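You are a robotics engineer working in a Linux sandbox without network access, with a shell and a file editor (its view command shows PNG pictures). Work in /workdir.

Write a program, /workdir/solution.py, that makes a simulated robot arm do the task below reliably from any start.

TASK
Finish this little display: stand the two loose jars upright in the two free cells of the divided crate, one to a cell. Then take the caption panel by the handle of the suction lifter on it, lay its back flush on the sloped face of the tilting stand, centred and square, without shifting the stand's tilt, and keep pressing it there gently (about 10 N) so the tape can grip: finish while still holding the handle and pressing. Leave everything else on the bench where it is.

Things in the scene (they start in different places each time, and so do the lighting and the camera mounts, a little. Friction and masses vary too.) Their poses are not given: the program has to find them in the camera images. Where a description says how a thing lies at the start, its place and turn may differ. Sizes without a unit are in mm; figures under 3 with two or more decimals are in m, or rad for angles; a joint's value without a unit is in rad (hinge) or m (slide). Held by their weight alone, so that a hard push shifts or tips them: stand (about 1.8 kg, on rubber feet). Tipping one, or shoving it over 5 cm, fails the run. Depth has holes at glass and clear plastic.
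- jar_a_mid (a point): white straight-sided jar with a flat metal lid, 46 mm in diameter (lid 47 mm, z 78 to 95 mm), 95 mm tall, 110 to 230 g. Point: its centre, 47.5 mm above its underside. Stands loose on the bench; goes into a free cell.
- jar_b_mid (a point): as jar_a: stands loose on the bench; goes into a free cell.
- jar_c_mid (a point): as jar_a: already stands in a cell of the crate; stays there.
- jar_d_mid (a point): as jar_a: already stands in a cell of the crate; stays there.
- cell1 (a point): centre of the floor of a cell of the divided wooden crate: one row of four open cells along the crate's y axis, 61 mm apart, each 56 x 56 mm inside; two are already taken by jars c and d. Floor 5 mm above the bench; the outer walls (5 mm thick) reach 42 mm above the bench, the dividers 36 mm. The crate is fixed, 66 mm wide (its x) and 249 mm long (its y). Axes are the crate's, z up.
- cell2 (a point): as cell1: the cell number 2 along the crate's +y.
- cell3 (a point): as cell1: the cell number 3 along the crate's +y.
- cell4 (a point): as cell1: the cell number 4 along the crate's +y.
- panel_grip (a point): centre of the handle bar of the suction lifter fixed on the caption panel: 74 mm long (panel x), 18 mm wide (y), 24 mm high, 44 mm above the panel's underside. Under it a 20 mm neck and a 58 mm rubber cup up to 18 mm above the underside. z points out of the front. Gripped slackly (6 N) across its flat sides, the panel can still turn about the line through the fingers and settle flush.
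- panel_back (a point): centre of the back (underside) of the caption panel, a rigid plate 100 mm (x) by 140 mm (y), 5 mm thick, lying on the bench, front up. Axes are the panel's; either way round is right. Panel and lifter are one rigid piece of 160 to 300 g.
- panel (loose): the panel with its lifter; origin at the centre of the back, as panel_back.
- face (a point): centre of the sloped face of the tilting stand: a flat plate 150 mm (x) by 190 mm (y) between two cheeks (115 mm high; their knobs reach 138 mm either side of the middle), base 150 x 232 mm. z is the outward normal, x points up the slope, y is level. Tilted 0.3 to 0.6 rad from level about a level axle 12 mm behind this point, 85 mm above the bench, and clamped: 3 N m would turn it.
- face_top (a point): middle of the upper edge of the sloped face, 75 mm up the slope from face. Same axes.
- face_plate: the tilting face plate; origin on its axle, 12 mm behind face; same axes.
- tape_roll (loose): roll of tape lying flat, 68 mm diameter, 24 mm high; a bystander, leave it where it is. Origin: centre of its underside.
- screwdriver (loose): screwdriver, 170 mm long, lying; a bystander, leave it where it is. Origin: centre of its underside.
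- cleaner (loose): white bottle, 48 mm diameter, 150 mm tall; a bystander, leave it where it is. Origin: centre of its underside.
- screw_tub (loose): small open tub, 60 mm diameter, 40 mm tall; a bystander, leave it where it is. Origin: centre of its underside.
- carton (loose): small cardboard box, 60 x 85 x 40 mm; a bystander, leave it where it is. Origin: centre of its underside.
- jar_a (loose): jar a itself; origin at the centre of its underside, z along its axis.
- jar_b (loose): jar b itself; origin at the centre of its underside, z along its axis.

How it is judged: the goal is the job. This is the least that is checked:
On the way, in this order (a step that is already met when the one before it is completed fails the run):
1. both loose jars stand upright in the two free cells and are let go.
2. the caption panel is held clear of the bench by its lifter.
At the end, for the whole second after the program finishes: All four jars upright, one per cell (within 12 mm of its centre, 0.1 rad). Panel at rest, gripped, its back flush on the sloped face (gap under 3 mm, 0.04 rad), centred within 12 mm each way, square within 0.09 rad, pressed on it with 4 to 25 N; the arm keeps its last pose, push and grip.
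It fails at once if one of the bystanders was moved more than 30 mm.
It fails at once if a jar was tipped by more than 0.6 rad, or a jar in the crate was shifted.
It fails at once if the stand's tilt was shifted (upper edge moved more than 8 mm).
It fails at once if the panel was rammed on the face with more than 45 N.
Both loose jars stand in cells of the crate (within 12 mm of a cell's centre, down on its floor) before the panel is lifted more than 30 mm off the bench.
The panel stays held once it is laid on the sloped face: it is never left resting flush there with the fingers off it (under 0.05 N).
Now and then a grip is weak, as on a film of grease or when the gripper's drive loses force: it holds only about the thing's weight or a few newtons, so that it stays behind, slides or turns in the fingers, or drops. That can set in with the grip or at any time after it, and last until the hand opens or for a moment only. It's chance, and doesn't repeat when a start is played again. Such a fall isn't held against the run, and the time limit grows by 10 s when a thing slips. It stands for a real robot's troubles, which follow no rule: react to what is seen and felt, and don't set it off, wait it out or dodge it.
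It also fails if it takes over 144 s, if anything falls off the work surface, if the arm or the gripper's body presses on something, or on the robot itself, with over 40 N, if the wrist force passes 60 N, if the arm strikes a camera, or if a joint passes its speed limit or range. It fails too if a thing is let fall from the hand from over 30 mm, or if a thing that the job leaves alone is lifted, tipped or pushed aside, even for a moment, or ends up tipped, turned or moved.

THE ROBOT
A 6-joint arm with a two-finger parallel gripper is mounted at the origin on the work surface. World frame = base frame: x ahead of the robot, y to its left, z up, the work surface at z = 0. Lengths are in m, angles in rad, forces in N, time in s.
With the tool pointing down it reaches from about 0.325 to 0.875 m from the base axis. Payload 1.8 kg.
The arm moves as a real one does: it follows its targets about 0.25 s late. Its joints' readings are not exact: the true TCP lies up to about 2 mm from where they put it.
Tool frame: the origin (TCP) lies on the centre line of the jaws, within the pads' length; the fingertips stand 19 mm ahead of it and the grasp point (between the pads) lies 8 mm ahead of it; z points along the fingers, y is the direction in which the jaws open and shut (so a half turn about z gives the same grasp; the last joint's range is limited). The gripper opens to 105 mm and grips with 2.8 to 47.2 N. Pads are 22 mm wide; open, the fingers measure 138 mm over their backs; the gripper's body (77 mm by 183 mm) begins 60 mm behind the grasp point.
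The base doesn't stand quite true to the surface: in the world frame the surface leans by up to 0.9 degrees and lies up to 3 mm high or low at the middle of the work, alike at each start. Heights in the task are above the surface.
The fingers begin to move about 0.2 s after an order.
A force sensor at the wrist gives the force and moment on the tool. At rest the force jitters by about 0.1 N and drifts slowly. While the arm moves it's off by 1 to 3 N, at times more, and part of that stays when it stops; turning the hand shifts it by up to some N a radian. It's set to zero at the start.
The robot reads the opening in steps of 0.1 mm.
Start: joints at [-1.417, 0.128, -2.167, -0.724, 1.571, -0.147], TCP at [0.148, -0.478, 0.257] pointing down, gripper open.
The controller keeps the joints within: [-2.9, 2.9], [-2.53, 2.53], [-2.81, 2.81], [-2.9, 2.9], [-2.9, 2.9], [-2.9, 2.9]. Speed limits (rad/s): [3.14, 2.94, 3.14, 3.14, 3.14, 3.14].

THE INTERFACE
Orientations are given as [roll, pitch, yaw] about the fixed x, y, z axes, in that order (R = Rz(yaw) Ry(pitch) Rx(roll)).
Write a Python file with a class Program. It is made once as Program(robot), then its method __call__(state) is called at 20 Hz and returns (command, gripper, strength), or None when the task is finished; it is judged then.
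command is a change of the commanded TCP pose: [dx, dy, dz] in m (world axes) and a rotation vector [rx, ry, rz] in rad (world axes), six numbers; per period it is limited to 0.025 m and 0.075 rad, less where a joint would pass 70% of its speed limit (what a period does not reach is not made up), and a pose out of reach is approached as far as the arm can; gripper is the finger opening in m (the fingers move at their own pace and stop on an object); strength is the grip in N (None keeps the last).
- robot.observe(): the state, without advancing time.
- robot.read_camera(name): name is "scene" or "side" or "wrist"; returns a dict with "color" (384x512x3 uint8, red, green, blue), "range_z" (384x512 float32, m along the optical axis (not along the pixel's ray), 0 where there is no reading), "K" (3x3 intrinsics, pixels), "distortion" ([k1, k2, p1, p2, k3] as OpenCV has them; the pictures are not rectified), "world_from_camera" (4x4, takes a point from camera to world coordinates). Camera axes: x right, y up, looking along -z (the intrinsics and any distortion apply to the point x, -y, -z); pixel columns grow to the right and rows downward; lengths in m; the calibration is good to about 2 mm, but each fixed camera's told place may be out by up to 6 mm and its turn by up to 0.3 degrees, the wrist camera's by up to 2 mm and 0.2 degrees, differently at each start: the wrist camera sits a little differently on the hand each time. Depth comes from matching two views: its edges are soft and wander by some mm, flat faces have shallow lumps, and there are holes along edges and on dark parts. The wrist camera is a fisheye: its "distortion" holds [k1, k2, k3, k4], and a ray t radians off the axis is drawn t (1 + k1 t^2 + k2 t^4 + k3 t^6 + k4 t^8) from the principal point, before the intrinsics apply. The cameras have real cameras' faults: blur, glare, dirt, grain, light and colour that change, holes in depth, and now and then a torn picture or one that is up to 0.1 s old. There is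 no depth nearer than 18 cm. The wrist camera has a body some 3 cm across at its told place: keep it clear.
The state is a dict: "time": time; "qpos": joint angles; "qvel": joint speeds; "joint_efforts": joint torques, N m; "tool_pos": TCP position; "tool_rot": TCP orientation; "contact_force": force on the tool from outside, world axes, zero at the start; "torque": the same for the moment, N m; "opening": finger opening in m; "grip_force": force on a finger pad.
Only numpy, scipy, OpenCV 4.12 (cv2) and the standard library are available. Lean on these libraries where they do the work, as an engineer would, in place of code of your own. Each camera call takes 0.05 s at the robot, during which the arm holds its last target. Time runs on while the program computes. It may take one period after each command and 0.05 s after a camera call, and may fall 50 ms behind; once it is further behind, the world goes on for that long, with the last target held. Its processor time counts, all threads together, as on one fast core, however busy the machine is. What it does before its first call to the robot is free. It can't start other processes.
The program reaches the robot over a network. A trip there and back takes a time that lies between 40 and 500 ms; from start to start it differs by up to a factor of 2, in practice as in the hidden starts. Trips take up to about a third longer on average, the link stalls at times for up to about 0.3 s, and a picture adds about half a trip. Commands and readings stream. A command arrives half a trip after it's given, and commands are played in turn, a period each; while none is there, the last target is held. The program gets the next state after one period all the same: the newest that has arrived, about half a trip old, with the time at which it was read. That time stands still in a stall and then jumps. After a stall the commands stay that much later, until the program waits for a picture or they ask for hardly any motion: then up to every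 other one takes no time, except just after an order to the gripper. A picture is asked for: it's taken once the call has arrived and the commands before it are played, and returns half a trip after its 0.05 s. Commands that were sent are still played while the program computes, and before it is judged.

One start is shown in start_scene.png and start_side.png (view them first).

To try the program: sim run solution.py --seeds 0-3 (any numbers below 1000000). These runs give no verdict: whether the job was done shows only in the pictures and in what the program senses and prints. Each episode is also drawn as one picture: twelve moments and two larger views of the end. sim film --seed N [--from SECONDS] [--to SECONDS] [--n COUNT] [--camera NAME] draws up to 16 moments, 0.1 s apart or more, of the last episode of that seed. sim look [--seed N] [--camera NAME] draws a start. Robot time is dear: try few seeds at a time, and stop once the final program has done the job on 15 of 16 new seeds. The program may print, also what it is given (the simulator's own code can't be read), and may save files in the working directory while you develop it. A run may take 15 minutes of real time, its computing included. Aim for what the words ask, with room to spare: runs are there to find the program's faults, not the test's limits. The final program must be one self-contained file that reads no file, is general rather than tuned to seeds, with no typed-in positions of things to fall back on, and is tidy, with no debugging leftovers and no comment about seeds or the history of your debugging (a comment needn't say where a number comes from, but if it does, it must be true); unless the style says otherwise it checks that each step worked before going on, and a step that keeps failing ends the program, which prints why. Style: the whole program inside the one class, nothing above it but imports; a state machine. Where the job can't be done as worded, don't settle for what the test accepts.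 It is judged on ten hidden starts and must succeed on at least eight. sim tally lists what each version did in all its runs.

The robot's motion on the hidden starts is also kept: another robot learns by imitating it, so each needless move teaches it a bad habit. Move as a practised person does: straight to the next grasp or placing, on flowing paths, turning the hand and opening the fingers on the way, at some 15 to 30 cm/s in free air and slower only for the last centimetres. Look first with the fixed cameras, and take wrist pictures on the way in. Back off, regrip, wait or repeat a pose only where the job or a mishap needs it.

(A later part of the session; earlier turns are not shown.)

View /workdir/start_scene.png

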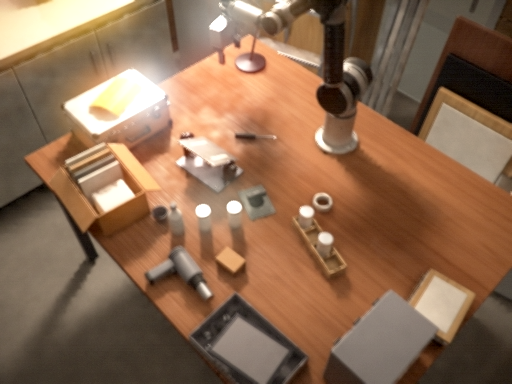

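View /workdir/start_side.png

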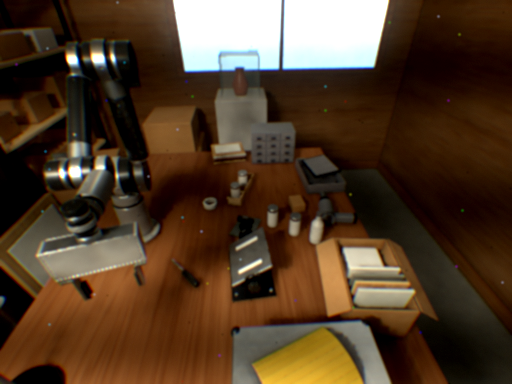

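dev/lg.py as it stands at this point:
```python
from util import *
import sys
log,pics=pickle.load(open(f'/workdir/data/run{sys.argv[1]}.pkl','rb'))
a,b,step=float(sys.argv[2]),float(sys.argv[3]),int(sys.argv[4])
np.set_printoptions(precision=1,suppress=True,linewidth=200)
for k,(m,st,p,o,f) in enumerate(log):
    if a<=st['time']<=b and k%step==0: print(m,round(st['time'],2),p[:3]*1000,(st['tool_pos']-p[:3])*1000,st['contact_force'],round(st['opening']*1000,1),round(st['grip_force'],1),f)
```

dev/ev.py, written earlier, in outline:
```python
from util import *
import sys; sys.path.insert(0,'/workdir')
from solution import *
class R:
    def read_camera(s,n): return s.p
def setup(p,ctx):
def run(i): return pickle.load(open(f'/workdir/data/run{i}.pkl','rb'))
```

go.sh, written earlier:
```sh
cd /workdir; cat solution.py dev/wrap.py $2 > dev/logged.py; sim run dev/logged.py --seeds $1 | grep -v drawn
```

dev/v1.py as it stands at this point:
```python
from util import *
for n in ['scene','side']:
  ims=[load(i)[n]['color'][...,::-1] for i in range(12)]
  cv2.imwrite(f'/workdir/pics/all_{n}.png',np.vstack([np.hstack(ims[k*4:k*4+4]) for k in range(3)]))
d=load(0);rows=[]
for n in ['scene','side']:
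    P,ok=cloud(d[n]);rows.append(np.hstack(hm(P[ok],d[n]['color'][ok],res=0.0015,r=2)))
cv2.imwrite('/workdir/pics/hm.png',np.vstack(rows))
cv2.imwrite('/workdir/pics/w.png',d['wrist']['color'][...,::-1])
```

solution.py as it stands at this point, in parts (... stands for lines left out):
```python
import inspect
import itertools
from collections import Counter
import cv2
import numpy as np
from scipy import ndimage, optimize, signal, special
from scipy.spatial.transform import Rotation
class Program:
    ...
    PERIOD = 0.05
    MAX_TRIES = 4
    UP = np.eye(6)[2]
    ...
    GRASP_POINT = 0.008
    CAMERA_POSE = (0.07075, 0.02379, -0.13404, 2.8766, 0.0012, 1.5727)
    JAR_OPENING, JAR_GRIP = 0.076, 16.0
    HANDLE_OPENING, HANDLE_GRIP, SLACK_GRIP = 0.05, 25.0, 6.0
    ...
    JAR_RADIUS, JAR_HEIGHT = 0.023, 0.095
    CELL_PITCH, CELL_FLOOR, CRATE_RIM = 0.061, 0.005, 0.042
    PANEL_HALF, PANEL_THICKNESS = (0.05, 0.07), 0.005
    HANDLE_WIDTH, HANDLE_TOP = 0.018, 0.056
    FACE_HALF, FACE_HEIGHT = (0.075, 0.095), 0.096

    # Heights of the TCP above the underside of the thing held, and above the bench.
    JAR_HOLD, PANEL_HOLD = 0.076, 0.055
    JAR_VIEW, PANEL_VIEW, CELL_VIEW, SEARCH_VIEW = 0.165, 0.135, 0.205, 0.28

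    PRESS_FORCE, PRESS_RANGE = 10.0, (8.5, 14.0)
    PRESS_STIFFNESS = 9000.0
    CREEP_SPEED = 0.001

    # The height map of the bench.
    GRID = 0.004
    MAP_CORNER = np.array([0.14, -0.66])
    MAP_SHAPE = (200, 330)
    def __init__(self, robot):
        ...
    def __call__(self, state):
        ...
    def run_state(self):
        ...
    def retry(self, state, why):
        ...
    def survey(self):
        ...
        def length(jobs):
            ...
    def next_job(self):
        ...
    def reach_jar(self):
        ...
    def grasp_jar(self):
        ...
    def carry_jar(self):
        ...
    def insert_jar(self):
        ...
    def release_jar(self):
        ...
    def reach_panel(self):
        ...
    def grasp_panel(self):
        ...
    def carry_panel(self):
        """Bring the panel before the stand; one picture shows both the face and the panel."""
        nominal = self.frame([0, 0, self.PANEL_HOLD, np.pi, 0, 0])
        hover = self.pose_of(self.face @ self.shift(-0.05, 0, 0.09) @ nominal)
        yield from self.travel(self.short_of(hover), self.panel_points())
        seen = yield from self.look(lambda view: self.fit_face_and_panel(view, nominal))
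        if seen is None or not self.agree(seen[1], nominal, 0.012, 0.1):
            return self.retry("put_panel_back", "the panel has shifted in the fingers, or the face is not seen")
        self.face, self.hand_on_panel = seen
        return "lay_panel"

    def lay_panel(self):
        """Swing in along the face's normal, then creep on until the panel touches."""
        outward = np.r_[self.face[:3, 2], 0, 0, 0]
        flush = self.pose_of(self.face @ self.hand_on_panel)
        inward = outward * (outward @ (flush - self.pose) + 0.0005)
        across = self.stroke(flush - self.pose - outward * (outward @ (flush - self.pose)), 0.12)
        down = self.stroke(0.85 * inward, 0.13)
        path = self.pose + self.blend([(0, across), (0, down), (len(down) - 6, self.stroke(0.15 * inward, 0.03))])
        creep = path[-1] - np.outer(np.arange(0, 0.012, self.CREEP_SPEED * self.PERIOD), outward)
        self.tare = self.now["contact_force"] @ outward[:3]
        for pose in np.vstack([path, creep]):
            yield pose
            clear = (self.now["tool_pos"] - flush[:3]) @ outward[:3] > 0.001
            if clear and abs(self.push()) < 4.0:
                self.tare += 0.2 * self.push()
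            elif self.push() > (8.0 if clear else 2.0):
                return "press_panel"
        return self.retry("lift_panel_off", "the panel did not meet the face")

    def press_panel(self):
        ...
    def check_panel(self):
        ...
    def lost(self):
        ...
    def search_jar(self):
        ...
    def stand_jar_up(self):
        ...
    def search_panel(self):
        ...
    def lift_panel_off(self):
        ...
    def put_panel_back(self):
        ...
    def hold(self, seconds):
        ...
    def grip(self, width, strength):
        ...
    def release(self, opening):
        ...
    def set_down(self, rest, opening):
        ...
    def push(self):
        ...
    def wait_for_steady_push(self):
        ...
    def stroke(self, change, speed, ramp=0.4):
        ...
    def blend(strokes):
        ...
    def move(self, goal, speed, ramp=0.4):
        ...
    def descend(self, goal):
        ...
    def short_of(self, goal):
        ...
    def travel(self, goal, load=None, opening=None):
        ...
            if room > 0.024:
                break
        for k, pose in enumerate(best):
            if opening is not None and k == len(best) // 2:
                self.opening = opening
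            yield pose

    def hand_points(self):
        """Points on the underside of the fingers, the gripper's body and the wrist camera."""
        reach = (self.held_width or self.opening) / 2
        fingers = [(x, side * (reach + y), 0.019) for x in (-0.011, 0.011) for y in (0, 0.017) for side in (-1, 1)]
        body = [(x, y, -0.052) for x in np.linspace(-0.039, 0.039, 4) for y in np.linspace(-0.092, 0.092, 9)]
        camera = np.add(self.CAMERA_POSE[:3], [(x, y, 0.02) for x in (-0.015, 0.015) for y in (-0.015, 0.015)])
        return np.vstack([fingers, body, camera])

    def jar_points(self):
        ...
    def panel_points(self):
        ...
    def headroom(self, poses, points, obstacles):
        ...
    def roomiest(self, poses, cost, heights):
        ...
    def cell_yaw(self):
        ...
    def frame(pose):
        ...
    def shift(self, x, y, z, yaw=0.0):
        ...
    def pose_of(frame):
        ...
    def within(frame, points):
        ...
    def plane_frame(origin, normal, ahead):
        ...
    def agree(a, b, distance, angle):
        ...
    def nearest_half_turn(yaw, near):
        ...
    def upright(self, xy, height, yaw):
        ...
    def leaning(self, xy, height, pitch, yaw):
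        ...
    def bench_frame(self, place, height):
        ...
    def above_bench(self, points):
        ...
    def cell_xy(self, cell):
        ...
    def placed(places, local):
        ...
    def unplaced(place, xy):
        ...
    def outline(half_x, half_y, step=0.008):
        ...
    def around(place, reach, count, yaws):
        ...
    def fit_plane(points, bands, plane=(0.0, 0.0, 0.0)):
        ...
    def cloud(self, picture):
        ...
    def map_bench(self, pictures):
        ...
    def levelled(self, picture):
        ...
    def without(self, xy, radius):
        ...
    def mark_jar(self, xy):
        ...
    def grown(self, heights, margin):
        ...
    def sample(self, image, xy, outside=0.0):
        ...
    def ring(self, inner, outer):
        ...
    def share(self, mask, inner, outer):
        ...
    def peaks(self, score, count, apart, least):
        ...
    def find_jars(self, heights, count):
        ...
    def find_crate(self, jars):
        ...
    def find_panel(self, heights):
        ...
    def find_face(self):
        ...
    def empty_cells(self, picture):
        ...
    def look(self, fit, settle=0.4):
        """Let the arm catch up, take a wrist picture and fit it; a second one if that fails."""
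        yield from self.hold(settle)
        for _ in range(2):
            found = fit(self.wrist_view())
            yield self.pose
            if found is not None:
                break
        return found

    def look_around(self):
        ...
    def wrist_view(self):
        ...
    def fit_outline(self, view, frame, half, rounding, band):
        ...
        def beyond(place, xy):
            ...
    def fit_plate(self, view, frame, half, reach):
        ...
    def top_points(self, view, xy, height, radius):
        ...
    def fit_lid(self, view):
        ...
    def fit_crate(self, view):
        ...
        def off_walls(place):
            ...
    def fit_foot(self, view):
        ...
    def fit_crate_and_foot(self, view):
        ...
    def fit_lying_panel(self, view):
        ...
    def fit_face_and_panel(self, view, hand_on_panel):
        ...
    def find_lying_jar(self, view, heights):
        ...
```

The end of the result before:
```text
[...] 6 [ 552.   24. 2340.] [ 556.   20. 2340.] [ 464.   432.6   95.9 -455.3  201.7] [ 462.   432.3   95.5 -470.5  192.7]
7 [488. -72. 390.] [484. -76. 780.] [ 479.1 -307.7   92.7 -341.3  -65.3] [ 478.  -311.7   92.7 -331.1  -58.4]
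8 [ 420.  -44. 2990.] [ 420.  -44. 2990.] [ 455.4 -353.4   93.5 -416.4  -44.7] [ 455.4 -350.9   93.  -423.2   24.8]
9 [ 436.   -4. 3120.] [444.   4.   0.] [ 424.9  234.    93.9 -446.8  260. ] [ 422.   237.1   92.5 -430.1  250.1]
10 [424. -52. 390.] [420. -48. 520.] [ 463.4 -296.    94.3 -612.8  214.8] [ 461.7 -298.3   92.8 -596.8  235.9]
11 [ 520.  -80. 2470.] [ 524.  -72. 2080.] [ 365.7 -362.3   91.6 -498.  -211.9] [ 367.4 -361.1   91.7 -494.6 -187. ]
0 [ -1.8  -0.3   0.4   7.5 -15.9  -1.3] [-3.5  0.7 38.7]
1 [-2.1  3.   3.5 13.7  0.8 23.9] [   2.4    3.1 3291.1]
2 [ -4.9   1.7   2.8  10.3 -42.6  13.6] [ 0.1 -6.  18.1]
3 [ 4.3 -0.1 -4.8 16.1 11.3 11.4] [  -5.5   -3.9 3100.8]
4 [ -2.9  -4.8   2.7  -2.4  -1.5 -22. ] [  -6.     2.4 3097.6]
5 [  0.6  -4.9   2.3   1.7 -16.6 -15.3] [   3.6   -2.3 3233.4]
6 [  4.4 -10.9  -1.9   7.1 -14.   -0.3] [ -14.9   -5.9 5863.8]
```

```bash
cd /workdir; bash dev/go.sh 7-14
```

```text
seed 7: ran (37.09 s, 0.19 s of it while the program computed)
  peaks (forces smoothed over 0.04 s; joint_speed as a share of its limit): {'wrist_N': 8.18, 'joint_speed': 0.3}
  printed:
    Done: the panel is pressed on the face with 9.9 N.
    run 7 survey@0.0 reach_jar@0.0 grasp_jar@5.6 carry_jar@7.3 insert_jar@11.1 release_jar@13.0 reach_jar@13.6 grasp_jar@16.3 carry_jar@17.9 insert_jar@20.3 release_jar@22.2 reach_panel@22.8 grasp_panel@25.3 carry_panel@26.9 lay_panel@30.4 press_panel@34.1 check_panel@35.0 None@35.5
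    crate [10.  -6.6  2.4] | foot [-1.7 -0.4 78.5] hold 78.5 | crate [ 0.2  0.1 -1.3] | foot [-2.6 -0.4 78.6] hold 78.6 | face [  2.6  -1.6  -2.5  -8.5  26.2 -19.3] | carry_panel [-0.5  0.9 -2.5  6.9  2.3  6.3] | check_panel [  1.4  -0.4  -0.2   0.   -1.2 -10.1]
    min grip share 1.00, max |q6| 2.14
seed 8: ran (37.8 s, 0.2 s of it while the program computed)
  peaks (forces smoothed over 0.04 s; joint_speed as a share of its limit): {'wrist_N': 9.13, 'joint_speed': 0.48}
  printed:
    Done: the panel is pressed on the face with 10.8 N.
    run 8 survey@0.0 reach_jar@0.0 grasp_jar@4.8 carry_jar@6.6 insert_jar@9.6 release_jar@11.6 reach_jar@12.3 grasp_jar@14.6 carry_jar@16.3 insert_jar@19.7 release_jar@21.7 reach_panel@22.4 grasp_panel@25.6 carry_panel@27.3 lay_panel@30.4 press_panel@34.5 check_panel@35.4 None@36.1
    crate [ -2.2   8.2 -33.3] | foot [-2.2 -0.6 78.3] hold 78.3 | crate [-0.7  0.3  0. ] | foot [-2.6 -0.4 78.4] hold 78.4 | face [ -2.1   3.7   0.5 -13.5 -20.5 -47.1] | carry_panel [-0.   0.8 -2.5  3.8 -5.   4.5] | check_panel [ 1.7 -1.2 -0.6  0.1 -1.2 -4.5]
    min grip share 1.00, max |q6| 1.95
seed 9: ran (51.44 s, 0.2 s of it while the program computed)
  peaks (forces smoothed over 0.04 s; joint_speed as a share of its limit): {'wrist_N': 11.95, 'joint_speed': 0.48}
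  printed:
    33.2 s: the panel does not lie true on the face; trying again.
    38.8 s: the panel does not lie true on the face; trying again.
    44.3 s: the panel does not lie true on the face; trying again.
    Giving up: the panel does not lie true on the face.
    run 10 survey@0.0 reach_jar@0.0 grasp_jar@5.6 carry_jar@7.2 insert_jar@10.7 release_jar@12.6 reach_jar@13.2 grasp_jar@16.1 carry_jar@17.8 insert_jar@20.2 release_jar@22.2 reach_panel@22.7 grasp_panel@25.5 carry_panel@27.1 lay_panel@30.0 press_panel@31.8 check_panel@32.7 lift_panel_off@33.2 carry_panel@34.0 lay_panel@35.6 press_panel@37.4 check_panel@38.3 lift_panel_off@38.8 carry_panel@39.5 lay_panel@41.1 press_panel@42.9 check_panel@43.8 lift_panel_off@44.3 carry_panel@45.1 lay_panel@46.7 press_panel@48.5 check_panel@49.4 None@49.9
    crate [ 3.9 -9.  -6.8] | foot [-2.1  0.5 78.4] hold 78.4 | crate [-0.  0.  1.] | foot [-2.2  0.3 78.5] hold 78.5 | face [ 3.2 -8.   0.2  6.4  9.7  0.4] | carry_panel [-0.6 -0.5 -3.   3.1 -8.3  4.7] | check_panel [26.4  5.8 -0.5  1.  -1.6 -4. ] | face [ 0.1 -0.4  0.1  0.4  0.2  5.3] | carry_panel [-0.6 -0.9 -3.   3.4 -9.9  5.1] | check_panel [26.3  6.1 -0.6 -0.5 -3.8 -2.4] | face [ 0.1  0.1 -0.   0.5 -0.2 -0.2] | carry_panel [ -0.5  -0.5  -3.    3.1 -10.1   1.2] | check_panel [26.6  4.6 -0.6 -1.4 -3.6 -0. ] | face [-0.1  0.1 -0.  -0.4 -0.1  1.4] | carry_panel [-0.5 -0.3 -3.   3.  -9.7  2.7] | check_panel [26.6  4.3 -0.6 -1.1 -4.3 -4. ]
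    min grip share 1.00, max |q6| 2.16
seed 10: ran (39.83 s, 0.2 s of it while the program computed)
  peaks (forces smoothed over 0.04 s; joint_speed as a share of its limit): {'wrist_N': 9.48, 'joint_speed': 0.43}
  printed:
    Done: the panel is pressed on the face with 10.9 N.
    run 9 survey@0.0 reach_jar@0.0 grasp_jar@5.4 carry_jar@7.2 insert_jar@11.2 release_jar@13.2 reach_jar@13.9 grasp_jar@16.6 carry_jar@18.4 insert_jar@20.8 release_jar@22.9 reach_panel@23.6 grasp_panel@27.5 carry_panel@29.2 lay_panel@32.6 press_panel@36.5 check_panel@37.4 None@38.1
    crate [  5.   -6.4 -27.1] | foot [-2.1 -1.2 78.7] hold 78.7 | crate [ 0.4 -0.7  0.4] | foot [-2.1 -1.1 78.5] hold 78.5 | face [  5.4  -6.5  -0.4  -6.7  10.7 -14.5] | carry_panel [-0.1  1.7 -2.4  2.7 -9.   4. ] | check_panel [ 1.4 -1.2 -0.5  1.5 -0.1 -4.2]
    min grip share 0.99, max |q6| 2.22
seed 11: ran (39.93 s, 0.17 s of it while the program computed)
  peaks (forces smoothed over 0.04 s; joint_speed as a share of its limit): {'wrist_N': 10.68, 'joint_speed': 0.45}
  printed:
    Done: the panel is pressed on the face with 12.3 N.
    run 11 survey@0.0 reach_jar@0.0 grasp_jar@5.9 carry_jar@7.7 insert_jar@11.4 release_jar@13.5 reach_jar@14.3 grasp_jar@16.7 carry_jar@18.6 insert_jar@21.3 release_jar@23.5 reach_panel@24.2 grasp_panel@27.4 carry_panel@29.1 lay_panel@32.4 press_panel@36.4 check_panel@37.3 None@38.2
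    crate [7.4 8.5 0.1] | foot [-1.9  0.6 78.5] hold 78.5 | crate [ 0.3 -0.2 -0.4] | foot [-1.6  0.3 78.5] hold 78.5 | face [ -1.    1.4  -2.   -4.4  11.  -17. ] | carry_panel [-1.9 -0.2 -3.2  3.4  4.8  5.4] | check_panel [ 1.7 -1.2 -0.5  1.1 -1.1 -6.3]
    min grip share 0.98, max |q6| 2.42
seed 12: ran (37.66 s, 0.2 s of it while the program computed)
  peaks (forces smoothed over 0.04 s; joint_speed as a share of its limit): {'wrist_N': 8.92, 'joint_speed': 0.28}
  printed:
    Done: the panel is pressed on the face with 9.9 N.
    run 13 survey@0.0 reach_jar@0.0 grasp_jar@5.0 carry_jar@6.7 insert_jar@9.7 release_jar@11.6 reach_jar@12.2 grasp_jar@15.6 carry_jar@17.3 insert_jar@20.4 release_jar@22.3 reach_panel@22.9 grasp_panel@26.2 carry_panel@27.9 lay_panel@31.2 press_panel@34.5 check_panel@35.4 None@36.0
    crate [ 6.4 -3.1 -2.8] | foot [-2.2  0.2 78.4] hold 78.4 | crate [-0.3  0.4 -3. ] | foot [-1.3 -0.1 78.6] hold 78.6 | face [ 4.9  4.1  3.8  5.9 -5.3 -5.7] | carry_panel [-2.1  0.5 -3.1  6.  -2.8  4.7] | check_panel [ 1.5 -0.4 -0.1  1.1 -2.  -4.6]
    min grip share 1.00, max |q6| 1.95
seed 13: ran (40.24 s, 0.16 s of it while the program computed)
  peaks (forces smoothed over 0.04 s; joint_speed as a share of its limit): {'wrist_N': 8.45, 'joint_speed': 0.31}
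  printed:
    Done: the panel is pressed on the face with 10.0 N.
    run 12 survey@0.0 reach_jar@0.0 grasp_jar@5.6 carry_jar@7.4 insert_jar@10.9 release_jar@13.0 reach_jar@13.7 grasp_jar@16.0 carry_jar@17.9 insert_jar@21.2 release_jar@23.3 reach_panel@24.0 grasp_panel@27.6 carry_panel@29.3 lay_panel@32.9 press_panel@36.9 check_panel@37.8 None@38.5
    crate [ 8.4  7.3 -0.7] | foot [-2.   0.9 78.7] hold 78.7 | crate [-0.2 -0.6  3.4] | foot [-2.3  0.2 78.5] hold 78.5 | face [ 5.   8.3  0.3 14.   8.4 15.3] | carry_panel [ -0.4  -0.8  -2.8   0.2 -10.    3.8] | check_panel [ 1.6 -0.4 -0.6  0.2 -1.8 -6.4]
    min grip share 1.00, max |q6| 1.61
seed 14: ran (38.0 s, 0.17 s of it while the program computed)
  peaks (forces smoothed over 0.04 s; joint_speed as a share of its limit): {'wrist_N': 9.27, 'joint_speed': 0.34}
  printed:
    Done: the panel is pressed on the face with 10.9 N.
    run 14 survey@0.0 reach_jar@0.0 grasp_jar@5.2 carry_jar@7.0 insert_jar@9.5 release_jar@11.6 reach_jar@12.2 grasp_jar@15.6 carry_jar@17.4 insert_jar@20.7 release_jar@22.7 reach_panel@23.4 grasp_panel@26.9 carry_panel@28.7 lay_panel@31.1 press_panel@34.7 check_panel@35.6 None@36.3
    crate [ 3.  -2.9 -5.5] | foot [-2.6  0.4 78.8] hold 78.8 | crate [0.  0.  1.8] | foot [-2.5  0.5 78.5] hold 78.5 | face [  2.8  -2.8   2.1  -8.8  -2.3 -27. ] | carry_panel [-1.5 -0.3 -3.1  3.  -6.9  4.8] | check_panel [ 1.5 -0.5 -0.   0.3 -1.4 -6.6]
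    min grip share 1.00, max |q6| 1.77
8 run
```

```bash
cd /workdir; python3 dev/lg.py 10 29.8 33.5 2; sim film --seed 9 --from 29.5 --to 33 --n 12 --camera side; cd dev; cat > v8.py <<'E'
from ev import *
import sys
log,pics=run(int(sys.argv[1]));ims=[]
for n,m,t,p,c in pics:
    if n!='wrist' or not(float(sys.argv[2])<t<float(sys.argv[3])): continue
    P,ok=cloud(p);h=cv2.applyColorMap(np.clip((P[...,2]+.01)/.16*255,0,255).astype('u1'),cv2.COLORMAP_TURBO);h[~ok]=0
    im=np.hstack([p['color'][...,::-1],h]);cv2.putText(im,f'{m} {t:.1f}',(5,370),0,.6,(0,0,255),2);ims.append(im)
while len(ims)%2: ims.append(ims[0]*0)
cv2.imwrite('/workdir/pics/w.png',np.vstack([np.hstack(ims[k:k+2]) for k in range(0,len(ims),2)]))
E
python3 v8.py 10 22 37
```

View /workdir/pics/w.png

```text
lay_panel 30.03 [323.5 203.  202.2] [22.2 11.5  9.5] [-1.5  2.1 -1.6] 17.9 25.0 25.0
lay_panel 30.13 [327.  203.9 200.9] [18.7 10.7 10.7] [-1.7  2.  -1.7] 17.9 25.0 25.0
lay_panel 30.23 [336.  206.3 197.4] [ 9.7  8.3 14.1] [-1.5  2.  -1.6] 17.9 25.0 25.0
lay_panel 30.33 [349.7 210.1 192. ] [-4.1  4.6 19.4] [-1.5  2.1 -1.6] 17.9 25.0 25.0
lay_panel 30.43 [364.8 214.2 186.2] [-19.3   0.6  25.3] [-1.6  1.9 -1.4] 17.9 25.0 25.0
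lay_panel 30.54 [379.  218.  179.8] [-33.5  -3.3  31.3] [-1.5  1.8 -1.6] 17.9 25.0 25.0
lay_panel 30.63 [389.9 220.9 172.2] [-44.5  -6.3  37.9] [-1.   1.9 -0.8] 17.9 25.0 25.0
lay_panel 30.74 [396.1 222.6 164.7] [-45.6  -5.7  41. ] [-1.6  2.1 -1.2] 17.9 25.0 25.0
lay_panel 30.84 [398.8 223.3 159.4] [-36.7  -1.6  42.3] [-1.6  2.1 -0.5] 17.9 25.0 25.0
lay_panel 30.93 [400.1 223.7 156.4] [-26.2   1.6  40.4] [-0.5  2.  -1.1] 17.9 25.0 25.0
lay_panel 31.04 [401.2 224.  153.9] [-13.    5.3  36.7] [-0.7  2.7 -1.9] 17.9 25.0 25.0
lay_panel 31.13 [402.4 224.3 151.4] [-3.7  7.9 33.2] [-1.2  2.1 -0.4] 17.9 25.0 25.0
lay_panel 31.23 [403.2 224.5 149.4] [ 4.   9.8 27.5] [-1.6  3.  -1.1] 17.9 25.0 25.0
lay_panel 31.33 [403.7 224.6 148.4] [ 9.3 10.1 20.4] [-1.9  2.2 -1.3] 17.9 25.0 25.0
lay_panel 31.44 [403.8 224.6 148.2] [13.4 10.2 16.2] [-2.1  1.6 -1.4] 17.9 25.0 25.0
lay_panel 31.54 [403.8 224.7 148.1] [16.4 10.5 14.6] [-1.7  1.7 -1.5] 17.9 25.0 25.0
lay_panel 31.64 [403.9 224.7 148. ] [18.3 10.7 12.8] [-1.5  2.6 -2. ] 17.9 25.0 25.0
lay_panel 31.73 [403.9 224.7 148. ] [19.5 11.  11.2] [-1.9  2.2 -1.7] 17.9 25.0 25.0
press_panel 31.83 [403.9 224.7 148. ] [20.4 11.3 10.2] [-5.2  0.8  3.1] 17.9 25.0 25.0
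press_panel 31.93 [403.9 224.7 148. ] [20.9 11.5 10.1] [-7.   0.3  6. ] 17.9 25.0 25.0
press_panel 32.04 [403.9 224.7 148. ] [21.2 11.6 10.2] [-7.5  0.3  6.9] 17.9 25.0 25.0
press_panel 32.13 [403.9 224.7 148. ] [21.4 11.6 10.1] [-8.   0.   7.3] 17.9 25.0 25.0
press_panel 32.23 [403.9 224.7 148. ] [21.4 11.6 10.1] [-8.7 -0.2  8.1] 17.9 25.0 25.0
press_panel 32.33 [403.9 224.7 148. ] [21.5 11.7 10.2] [-9.  -0.2  8.4] 17.9 25.0 25.0
press_panel 32.44 [403.9 224.7 148. ] [21.5 11.7 10.2] [-8.9 -0.2  8.5] 17.9 25.0 25.0
press_panel 32.53 [403.9 224.7 148. ] [21.5 11.7 10.2] [-9.1 -0.2  8.5] 17.9 25.0 25.0
press_panel 32.63 [403.9 224.7 148. ] [21.5 11.7 10.2] [-9.1 -0.3  8.5] 17.9 25.0 25.0
lift_panel_off 33.19 [403.9 224.7 148.1] [21.5 11.7 10. ] [-9.  -0.3  8.4] 17.9 25.0 25.0
lift_panel_off 33.28 [403.  224.4 149.9] [22.4 11.9  8.2] [-9.  -0.4  8.5] 17.9 25.0 25.0
lift_panel_off 33.38 [400.9 223.9 154.7] [24.6 12.5  3.4] [-9.1 -0.2  8.5] 17.9 25.0 25.0
lift_panel_off 33.49 [397.6 223.  162. ] [27.8 13.3 -3.9] [-9.  -0.3  8.6] 17.9 25.0 25.0
picture: /workdir/pics/part_0_9.png
```

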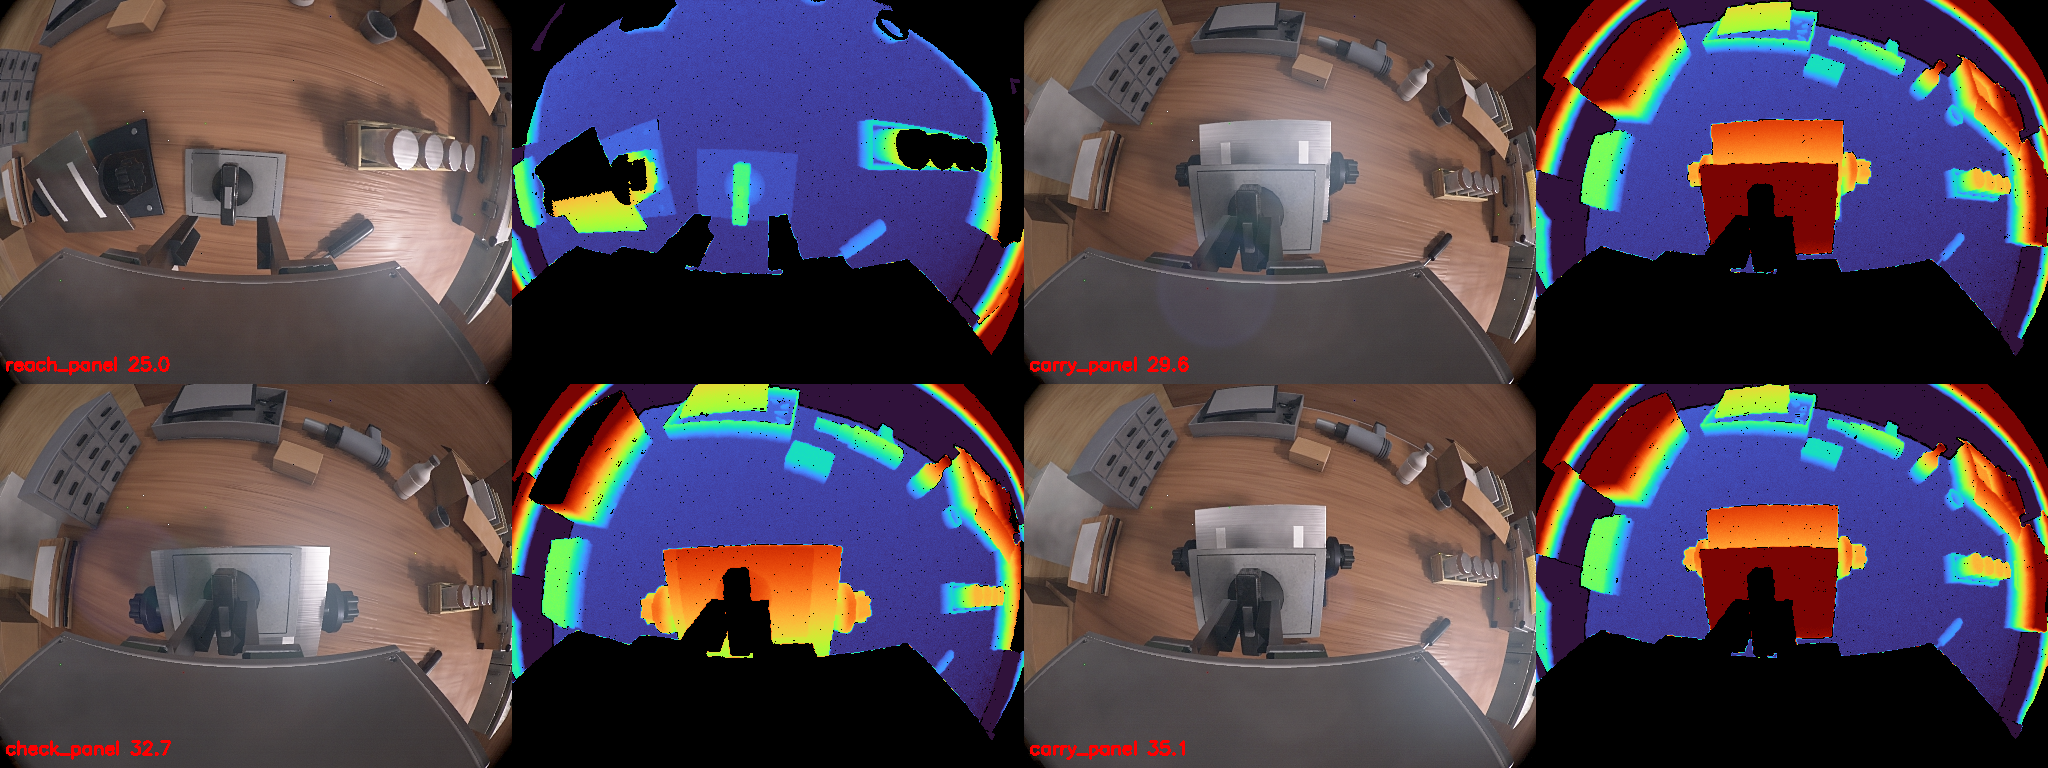

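```bash
cd /workdir/dev; cat > k.py <<'E'
from ev import *
Q=[];T=[]
for i in range(15):
    log,_=run(i);q=np.array([l[1]['qpos'] for l in log]);print(i,(q.min(0)*100).round(),(q.max(0)*100).round(),(q[-1]*100).round())
    for l in log[::15]: Q.append(l[1]['qpos']);T.append(Program.frame(np.r_[l[1]['tool_pos'],l[1]['tool_rot']]))
Q=np.array(Q);T=np.array(T)
def res(p):
    w=T[:,:3,3]-p[0]*T[:,:3,2]-[0,0,p[1]]
    return np.linalg.norm(w,axis=1)-np.sqrt(p[2]+p[3]*np.cos(Q[:,2]))
r=optimize.least_squares(res,[.25,.2,.35,.3]);np.set_printoptions(precision=4);print(r.x,r.fun.std(),abs(r.fun).max())
for q in(2.81,2.7,2.6,.3): print(q,np.sqrt(r.x[2]+r.x[3]*np.cos(q)))
log,_=run(10)
for l in log[::4]:
    if 28.5<l[1]['time']<31: print(l[1]['qpos'],l[1]['tool_pos'])
E
python3 k.py
```

```text
0 [-142.    6. -251. -177.  157. -107.] [  68.   80. -187.  -69.  211.  228.] [ -85.   80. -218. -177.  205.  -89.]
1 [-142.   -7. -243. -145.  128.  -66.] [  93.   86. -160.  -62.  158.  226.] [  81.   61. -215. -137.  129.  100.]
2 [-142.   -7. -254. -170.  132.  -15.] [  77.   76. -187.  -72.  157.  206.] [  63.   60. -234. -161.  138.   67.]
3 [-142.    2. -276. -222.  157.  -56.] [  53.   88. -158.  -60.  184.  234.] [ -69.   78. -246. -208.  179.  -44.]
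4 [-142.    6. -277. -213.  157.  -79.] [  67.   81. -171.  -69.  195.  228.] [ -96.   79. -251. -212.  188.  -61.]
5 [-142.    9. -253. -163.  157.  -81.] [  58.   87. -157.  -60.  180.  230.] [ -80.   62. -232. -163.  179.  -67.]
6 [-142.  -13. -254. -181.  107.  -51.] [  76.   85. -194.  -72.  159.  174.] [  61.   85. -209. -178.  113.   80.]
7 [-142.  -32. -239. -175.  133.  -15.] [  79.   81. -176.  -51.  157.  214.] [  72.   77. -212. -172.  135.   48.]
8 [-142.    1. -260. -178.  157.  -98.] [  47.   74. -194.  -72.  194.  195.] [ -93.   69. -235. -178.  190.  -79.]
9 [-142.    9. -263. -182.  157. -134.] [  31.   85. -165.  -65.  217.  222.] [ -96.   73. -241. -182.  211. -109.]
10 [-142.   -6. -281. -217.  150.  -32.] [  41.   88. -157.  -59.  159.  216.] [  37.   71. -256. -212.  152.   12.]
11 [-142.    8. -275. -206.  155. -102.] [  28.   89. -156.  -61.  201.  242.] [-110.   75. -254. -206.  195.  -81.]
12 [-142.   -8. -269. -193.  104.  -63.] [  79.   81. -174.  -72.  160.  161.] [  64.   81. -216. -179.  111.   85.]
13 [-142.    9. -259. -203.  114.  -24.] [  68.   80. -178.  -68.  158.  195.] [  55.   80. -238. -203.  119.   71.]
14 [-142.    1. -254. -200.  149.  -62.] [  32.   86. -163.  -72.  162.  177.] [  31.   81. -221. -192.  149.   16.]
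[0.1608 0.1995 0.5271 0.4012] 0.005506388172736212 0.02908390127085808
2.81 0.3844151291360912
2.7 0.4054701305697306
2.6 0.4281777038979716
0.3 0.9541522083516369
[-0.0743  0.153  -2.5601 -1.2593  1.5859 -0.171 ] [0.4233 0.0448 0.2019]
[ 0.0279  0.1781 -2.6779 -1.5016  1.5884 -0.1059] [0.3993 0.0877 0.2075]
[ 0.1552  0.2878 -2.7698 -1.789   1.5742 -0.019 ] [0.3758 0.1335 0.2068]
[ 0.2933  0.4006 -2.7954 -2.0015  1.538   0.0749] [0.3617 0.1789 0.2104]
[ 0.3837  0.479  -2.801  -2.1259  1.5093  0.1334] [0.351  0.2074 0.2108]
[ 0.4114  0.5043 -2.8087 -2.1729  1.4964  0.1536] [0.3457 0.2146 0.2116]
[ 0.4118  0.5047 -2.8087 -2.1732  1.4963  0.1536] [0.3456 0.2147 0.2115]
[ 0.4119  0.5055 -2.8087 -2.1733  1.4962  0.1537] [0.3456 0.2147 0.2112]
[ 0.4119  0.5171 -2.7894 -2.1549  1.4962  0.1519] [0.3505 0.2169 0.2057]
[ 0.4051  0.5467 -2.714  -2.1061  1.5027  0.1442] [0.3739 0.2253 0.1968]
```

```bash
cd /workdir; cat > dev/ed.py <<'E'
s=open('/workdir/solution.py').read()
def between(a,b,new):
    global s
    i=s.index(a);j=s.index(b,i+1);s=s[:i]+new+s[j:]
def rep(a,b):
    global s
    assert s.count(a)==1,(a,s.count(a));s=s.replace(a,b)
def save(): open('/workdir/solution.py','w').write(s)
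E
cd dev; python3 - <<'E'
from ed import *
rep('''        """Bring the panel before the stand; one picture shows both the face and the panel."""''','''        """Bring the panel, half tilted, before the stand; one picture shows both it and the face."""''')
rep('''        hover = self.pose_of(self.face @ self.shift(-0.05, 0, 0.09) @ nominal)
''','''        x, y, _, _, pitch, yaw = self.pose_of(self.face)
        hover = self.leaning([x - 0.09 * np.cos(yaw), y - 0.09 * np.sin(yaw)], self.FACE_VIEW, pitch / 2, yaw)
''')
rep('JAR_VIEW, PANEL_VIEW, CELL_VIEW, SEARCH_VIEW = 0.165, 0.135, 0.205, 0.28','JAR_VIEW, PANEL_VIEW, CELL_VIEW, FACE_VIEW, SEARCH_VIEW = 0.165, 0.135, 0.205, 0.21, 0.28')
rep('''        inward = outward * (outward @ (flush - self.pose) + 0.0005)
        across = self.stroke(flush - self.pose - outward * (outward @ (flush - self.pose)), 0.12)
        down = self.stroke(0.85 * inward, 0.13)
''','''        inward = outward * (outward @ (flush - self.pose))
        across, down = self.stroke(flush - self.pose - inward, 0.12), self.stroke(0.85 * inward, 0.13)
''')
rep('creep = path[-1] -','creep = flush -')
rep('outward[:3] > 0.001','outward[:3] > 0.002')
rep('''            if found is not None:
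                break
        return found
''','''            if found is not None:
                break
        self.take_up_slip()
        return found
'''.replace('take_up_slip','resynchronise'))
rep('''    def hand_points(''','''    def resynchronise(self):
        """Adopt the measured pose if the arm has come to rest short of its target, as at a joint limit."""
        error = (np.r_[self.now["tool_pos"], self.now["tool_rot"]] - self.pose + np.pi) % (2 * np.pi) - np.pi
        at_rest = np.abs(self.now["qvel"]).max() < 0.03
        if at_rest and (np.linalg.norm(error[:3]) > 0.006 or np.linalg.norm(error[3:]) > 0.03):
            self.pose = self.pose + error

    def hand_points(''')
save()
E
cat > f_tpl.py <<'E'

_F={}
def FAULT(s,st,r):
    if 'n' not in _F and s.mode==MODE and s._m==MODE and st['time']-s._t0>AFTER: _F['n']=0; print('INJECT',st['time'])
    if 'n' in _F:
        _F['n']+=1
        if _F['n']<=LEN: return (r[0],OPEN if OPEN else r[1],STR if STR else r[2])
    return r
E
mk(){ (cat f_tpl.py; echo "MODE,AFTER,LEN,OPEN,STR=$2") > $1; }
mk f_drop.py "'carry_jar',1.6,5,0.056,None"; mk f_stay.py "'carry_jar',0.0,12,0.056,None"; mk f_pdrop.py "'carry_panel',0.45,5,0.03,None"; mk f_pweak.py "'carry_panel',0.3,60,None,2.8"
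cd ..; bash dev/go.sh 9; bash dev/go.sh 15-17 dev/f_drop.py
```

```text
seed 9: ran (37.19 s, 0.17 s of it while the program computed)
  peaks (forces smoothed over 0.04 s; joint_speed as a share of its limit): {'wrist_N': 9.29, 'joint_speed': 0.51}
  printed:
    Done: the panel is pressed on the face with 10.4 N.
    run 15 survey@0.0 reach_jar@0.0 grasp_jar@5.5 carry_jar@7.2 insert_jar@10.7 release_jar@12.6 reach_jar@13.1 grasp_jar@16.1 carry_jar@17.7 insert_jar@20.2 release_jar@22.1 reach_panel@22.7 grasp_panel@25.6 carry_panel@27.2 lay_panel@30.2 press_panel@34.2 check_panel@35.1 None@35.6
    crate [ 3.7 -8.8 -6.4] | foot [-1.8  0.2 78.4] hold 78.4 | crate [-0.  -0.2 -1. ] | foot [-2.5  0.1 78.5] hold 78.5 | face [ 3.7 -8.8  0.6  6.9  7.2 10.8] | carry_panel [-0.9 -0.8 -3.   2.8 -8.7  1.8] | check_panel [ 1.4 -0.5 -1.  -0.3  0.4 -1.7]
    min grip share 1.00, max |q6| 2.16
1 run
seed 15: stopped at 19.93 s: the force at the wrist passed 60 N (19.93 s, 0.18 s of it while the program computed)
  peaks (forces smoothed over 0.04 s; joint_speed as a share of its limit): {'wrist_N': 64.32, 'joint_speed': 0.24}
  printed:
    INJECT 8.3
    9.2 s: the jar fell from the fingers; trying again.
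    14.4 s: the jar is not where it was expected; trying again.
seed 16: ran (32.65 s, 0.2 s of it while the program computed)
  peaks (forces smoothed over 0.04 s; joint_speed as a share of its limit): {'wrist_N': 7.32, 'joint_speed': 0.4}
  printed:
    INJECT 8.875
    9.9 s: the jar fell from the fingers; trying again.
    15.9 s: the jar is not where it was expected; trying again.
    20.9 s: the jar is not where it was expected; trying again.
    25.9 s: the jar is not where it was expected; trying again.
    Giving up: the jar is not where it was expected.
    run 16 survey@0.0 reach_jar@0.0 grasp_jar@5.4 carry_jar@7.2 search_jar@9.9 reach_jar@11.8 search_jar@15.9 reach_jar@18.0 search_jar@20.9 reach_jar@23.1 search_jar@25.9 reach_jar@28.1 None@30.9
    crate [ 2.4 -2.4 -6. ] | foot [ -1.5  -1.  103.6] hold 78.2
    min grip share 1.00, max |q6| 1.25
seed 17: ran (50.33 s, 0.17 s of it while the program computed)
  peaks (forces smoothed over 0.04 s; joint_speed as a share of its limit): {'wrist_N': 39.19, 'joint_speed': 0.44}
  printed:
    INJECT 8.6583
    9.7 s: the jar fell from the fingers; trying again.
    Done: the panel is pressed on the face with 10.2 N.
    run 17 survey@0.0 reach_jar@0.0 grasp_jar@5.3 carry_jar@7.0 search_jar@9.7 reach_jar@11.5 grasp_jar@14.9 carry_jar@16.7 insert_jar@21.1 release_jar@23.1 reach_jar@23.8 grasp_jar@26.9 carry_jar@28.6 insert_jar@32.5 release_jar@34.6 reach_panel@35.4 grasp_panel@38.6 carry_panel@40.3 lay_panel@43.5 press_panel@47.0 check_panel@47.9 None@48.6
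    crate [ -0.5   0.5 -11.5] | foot [ 0.3  0.6 84.1] hold 84.1 | crate [  0.   -0.3 -10.6] | foot [-1.9 -0.2 78.6] hold 78.6 | face [  1.    0.2   1.1  -5.3  17.4 -27.2] | carry_panel [-0.7  0.7 -2.5  2.9 -4.3  4.3] | check_panel [ 1.6 -1.3 -0.5  1.4 -1.1 -4.3]
    min grip share 0.00, max |q6| 2.12
3 run
```

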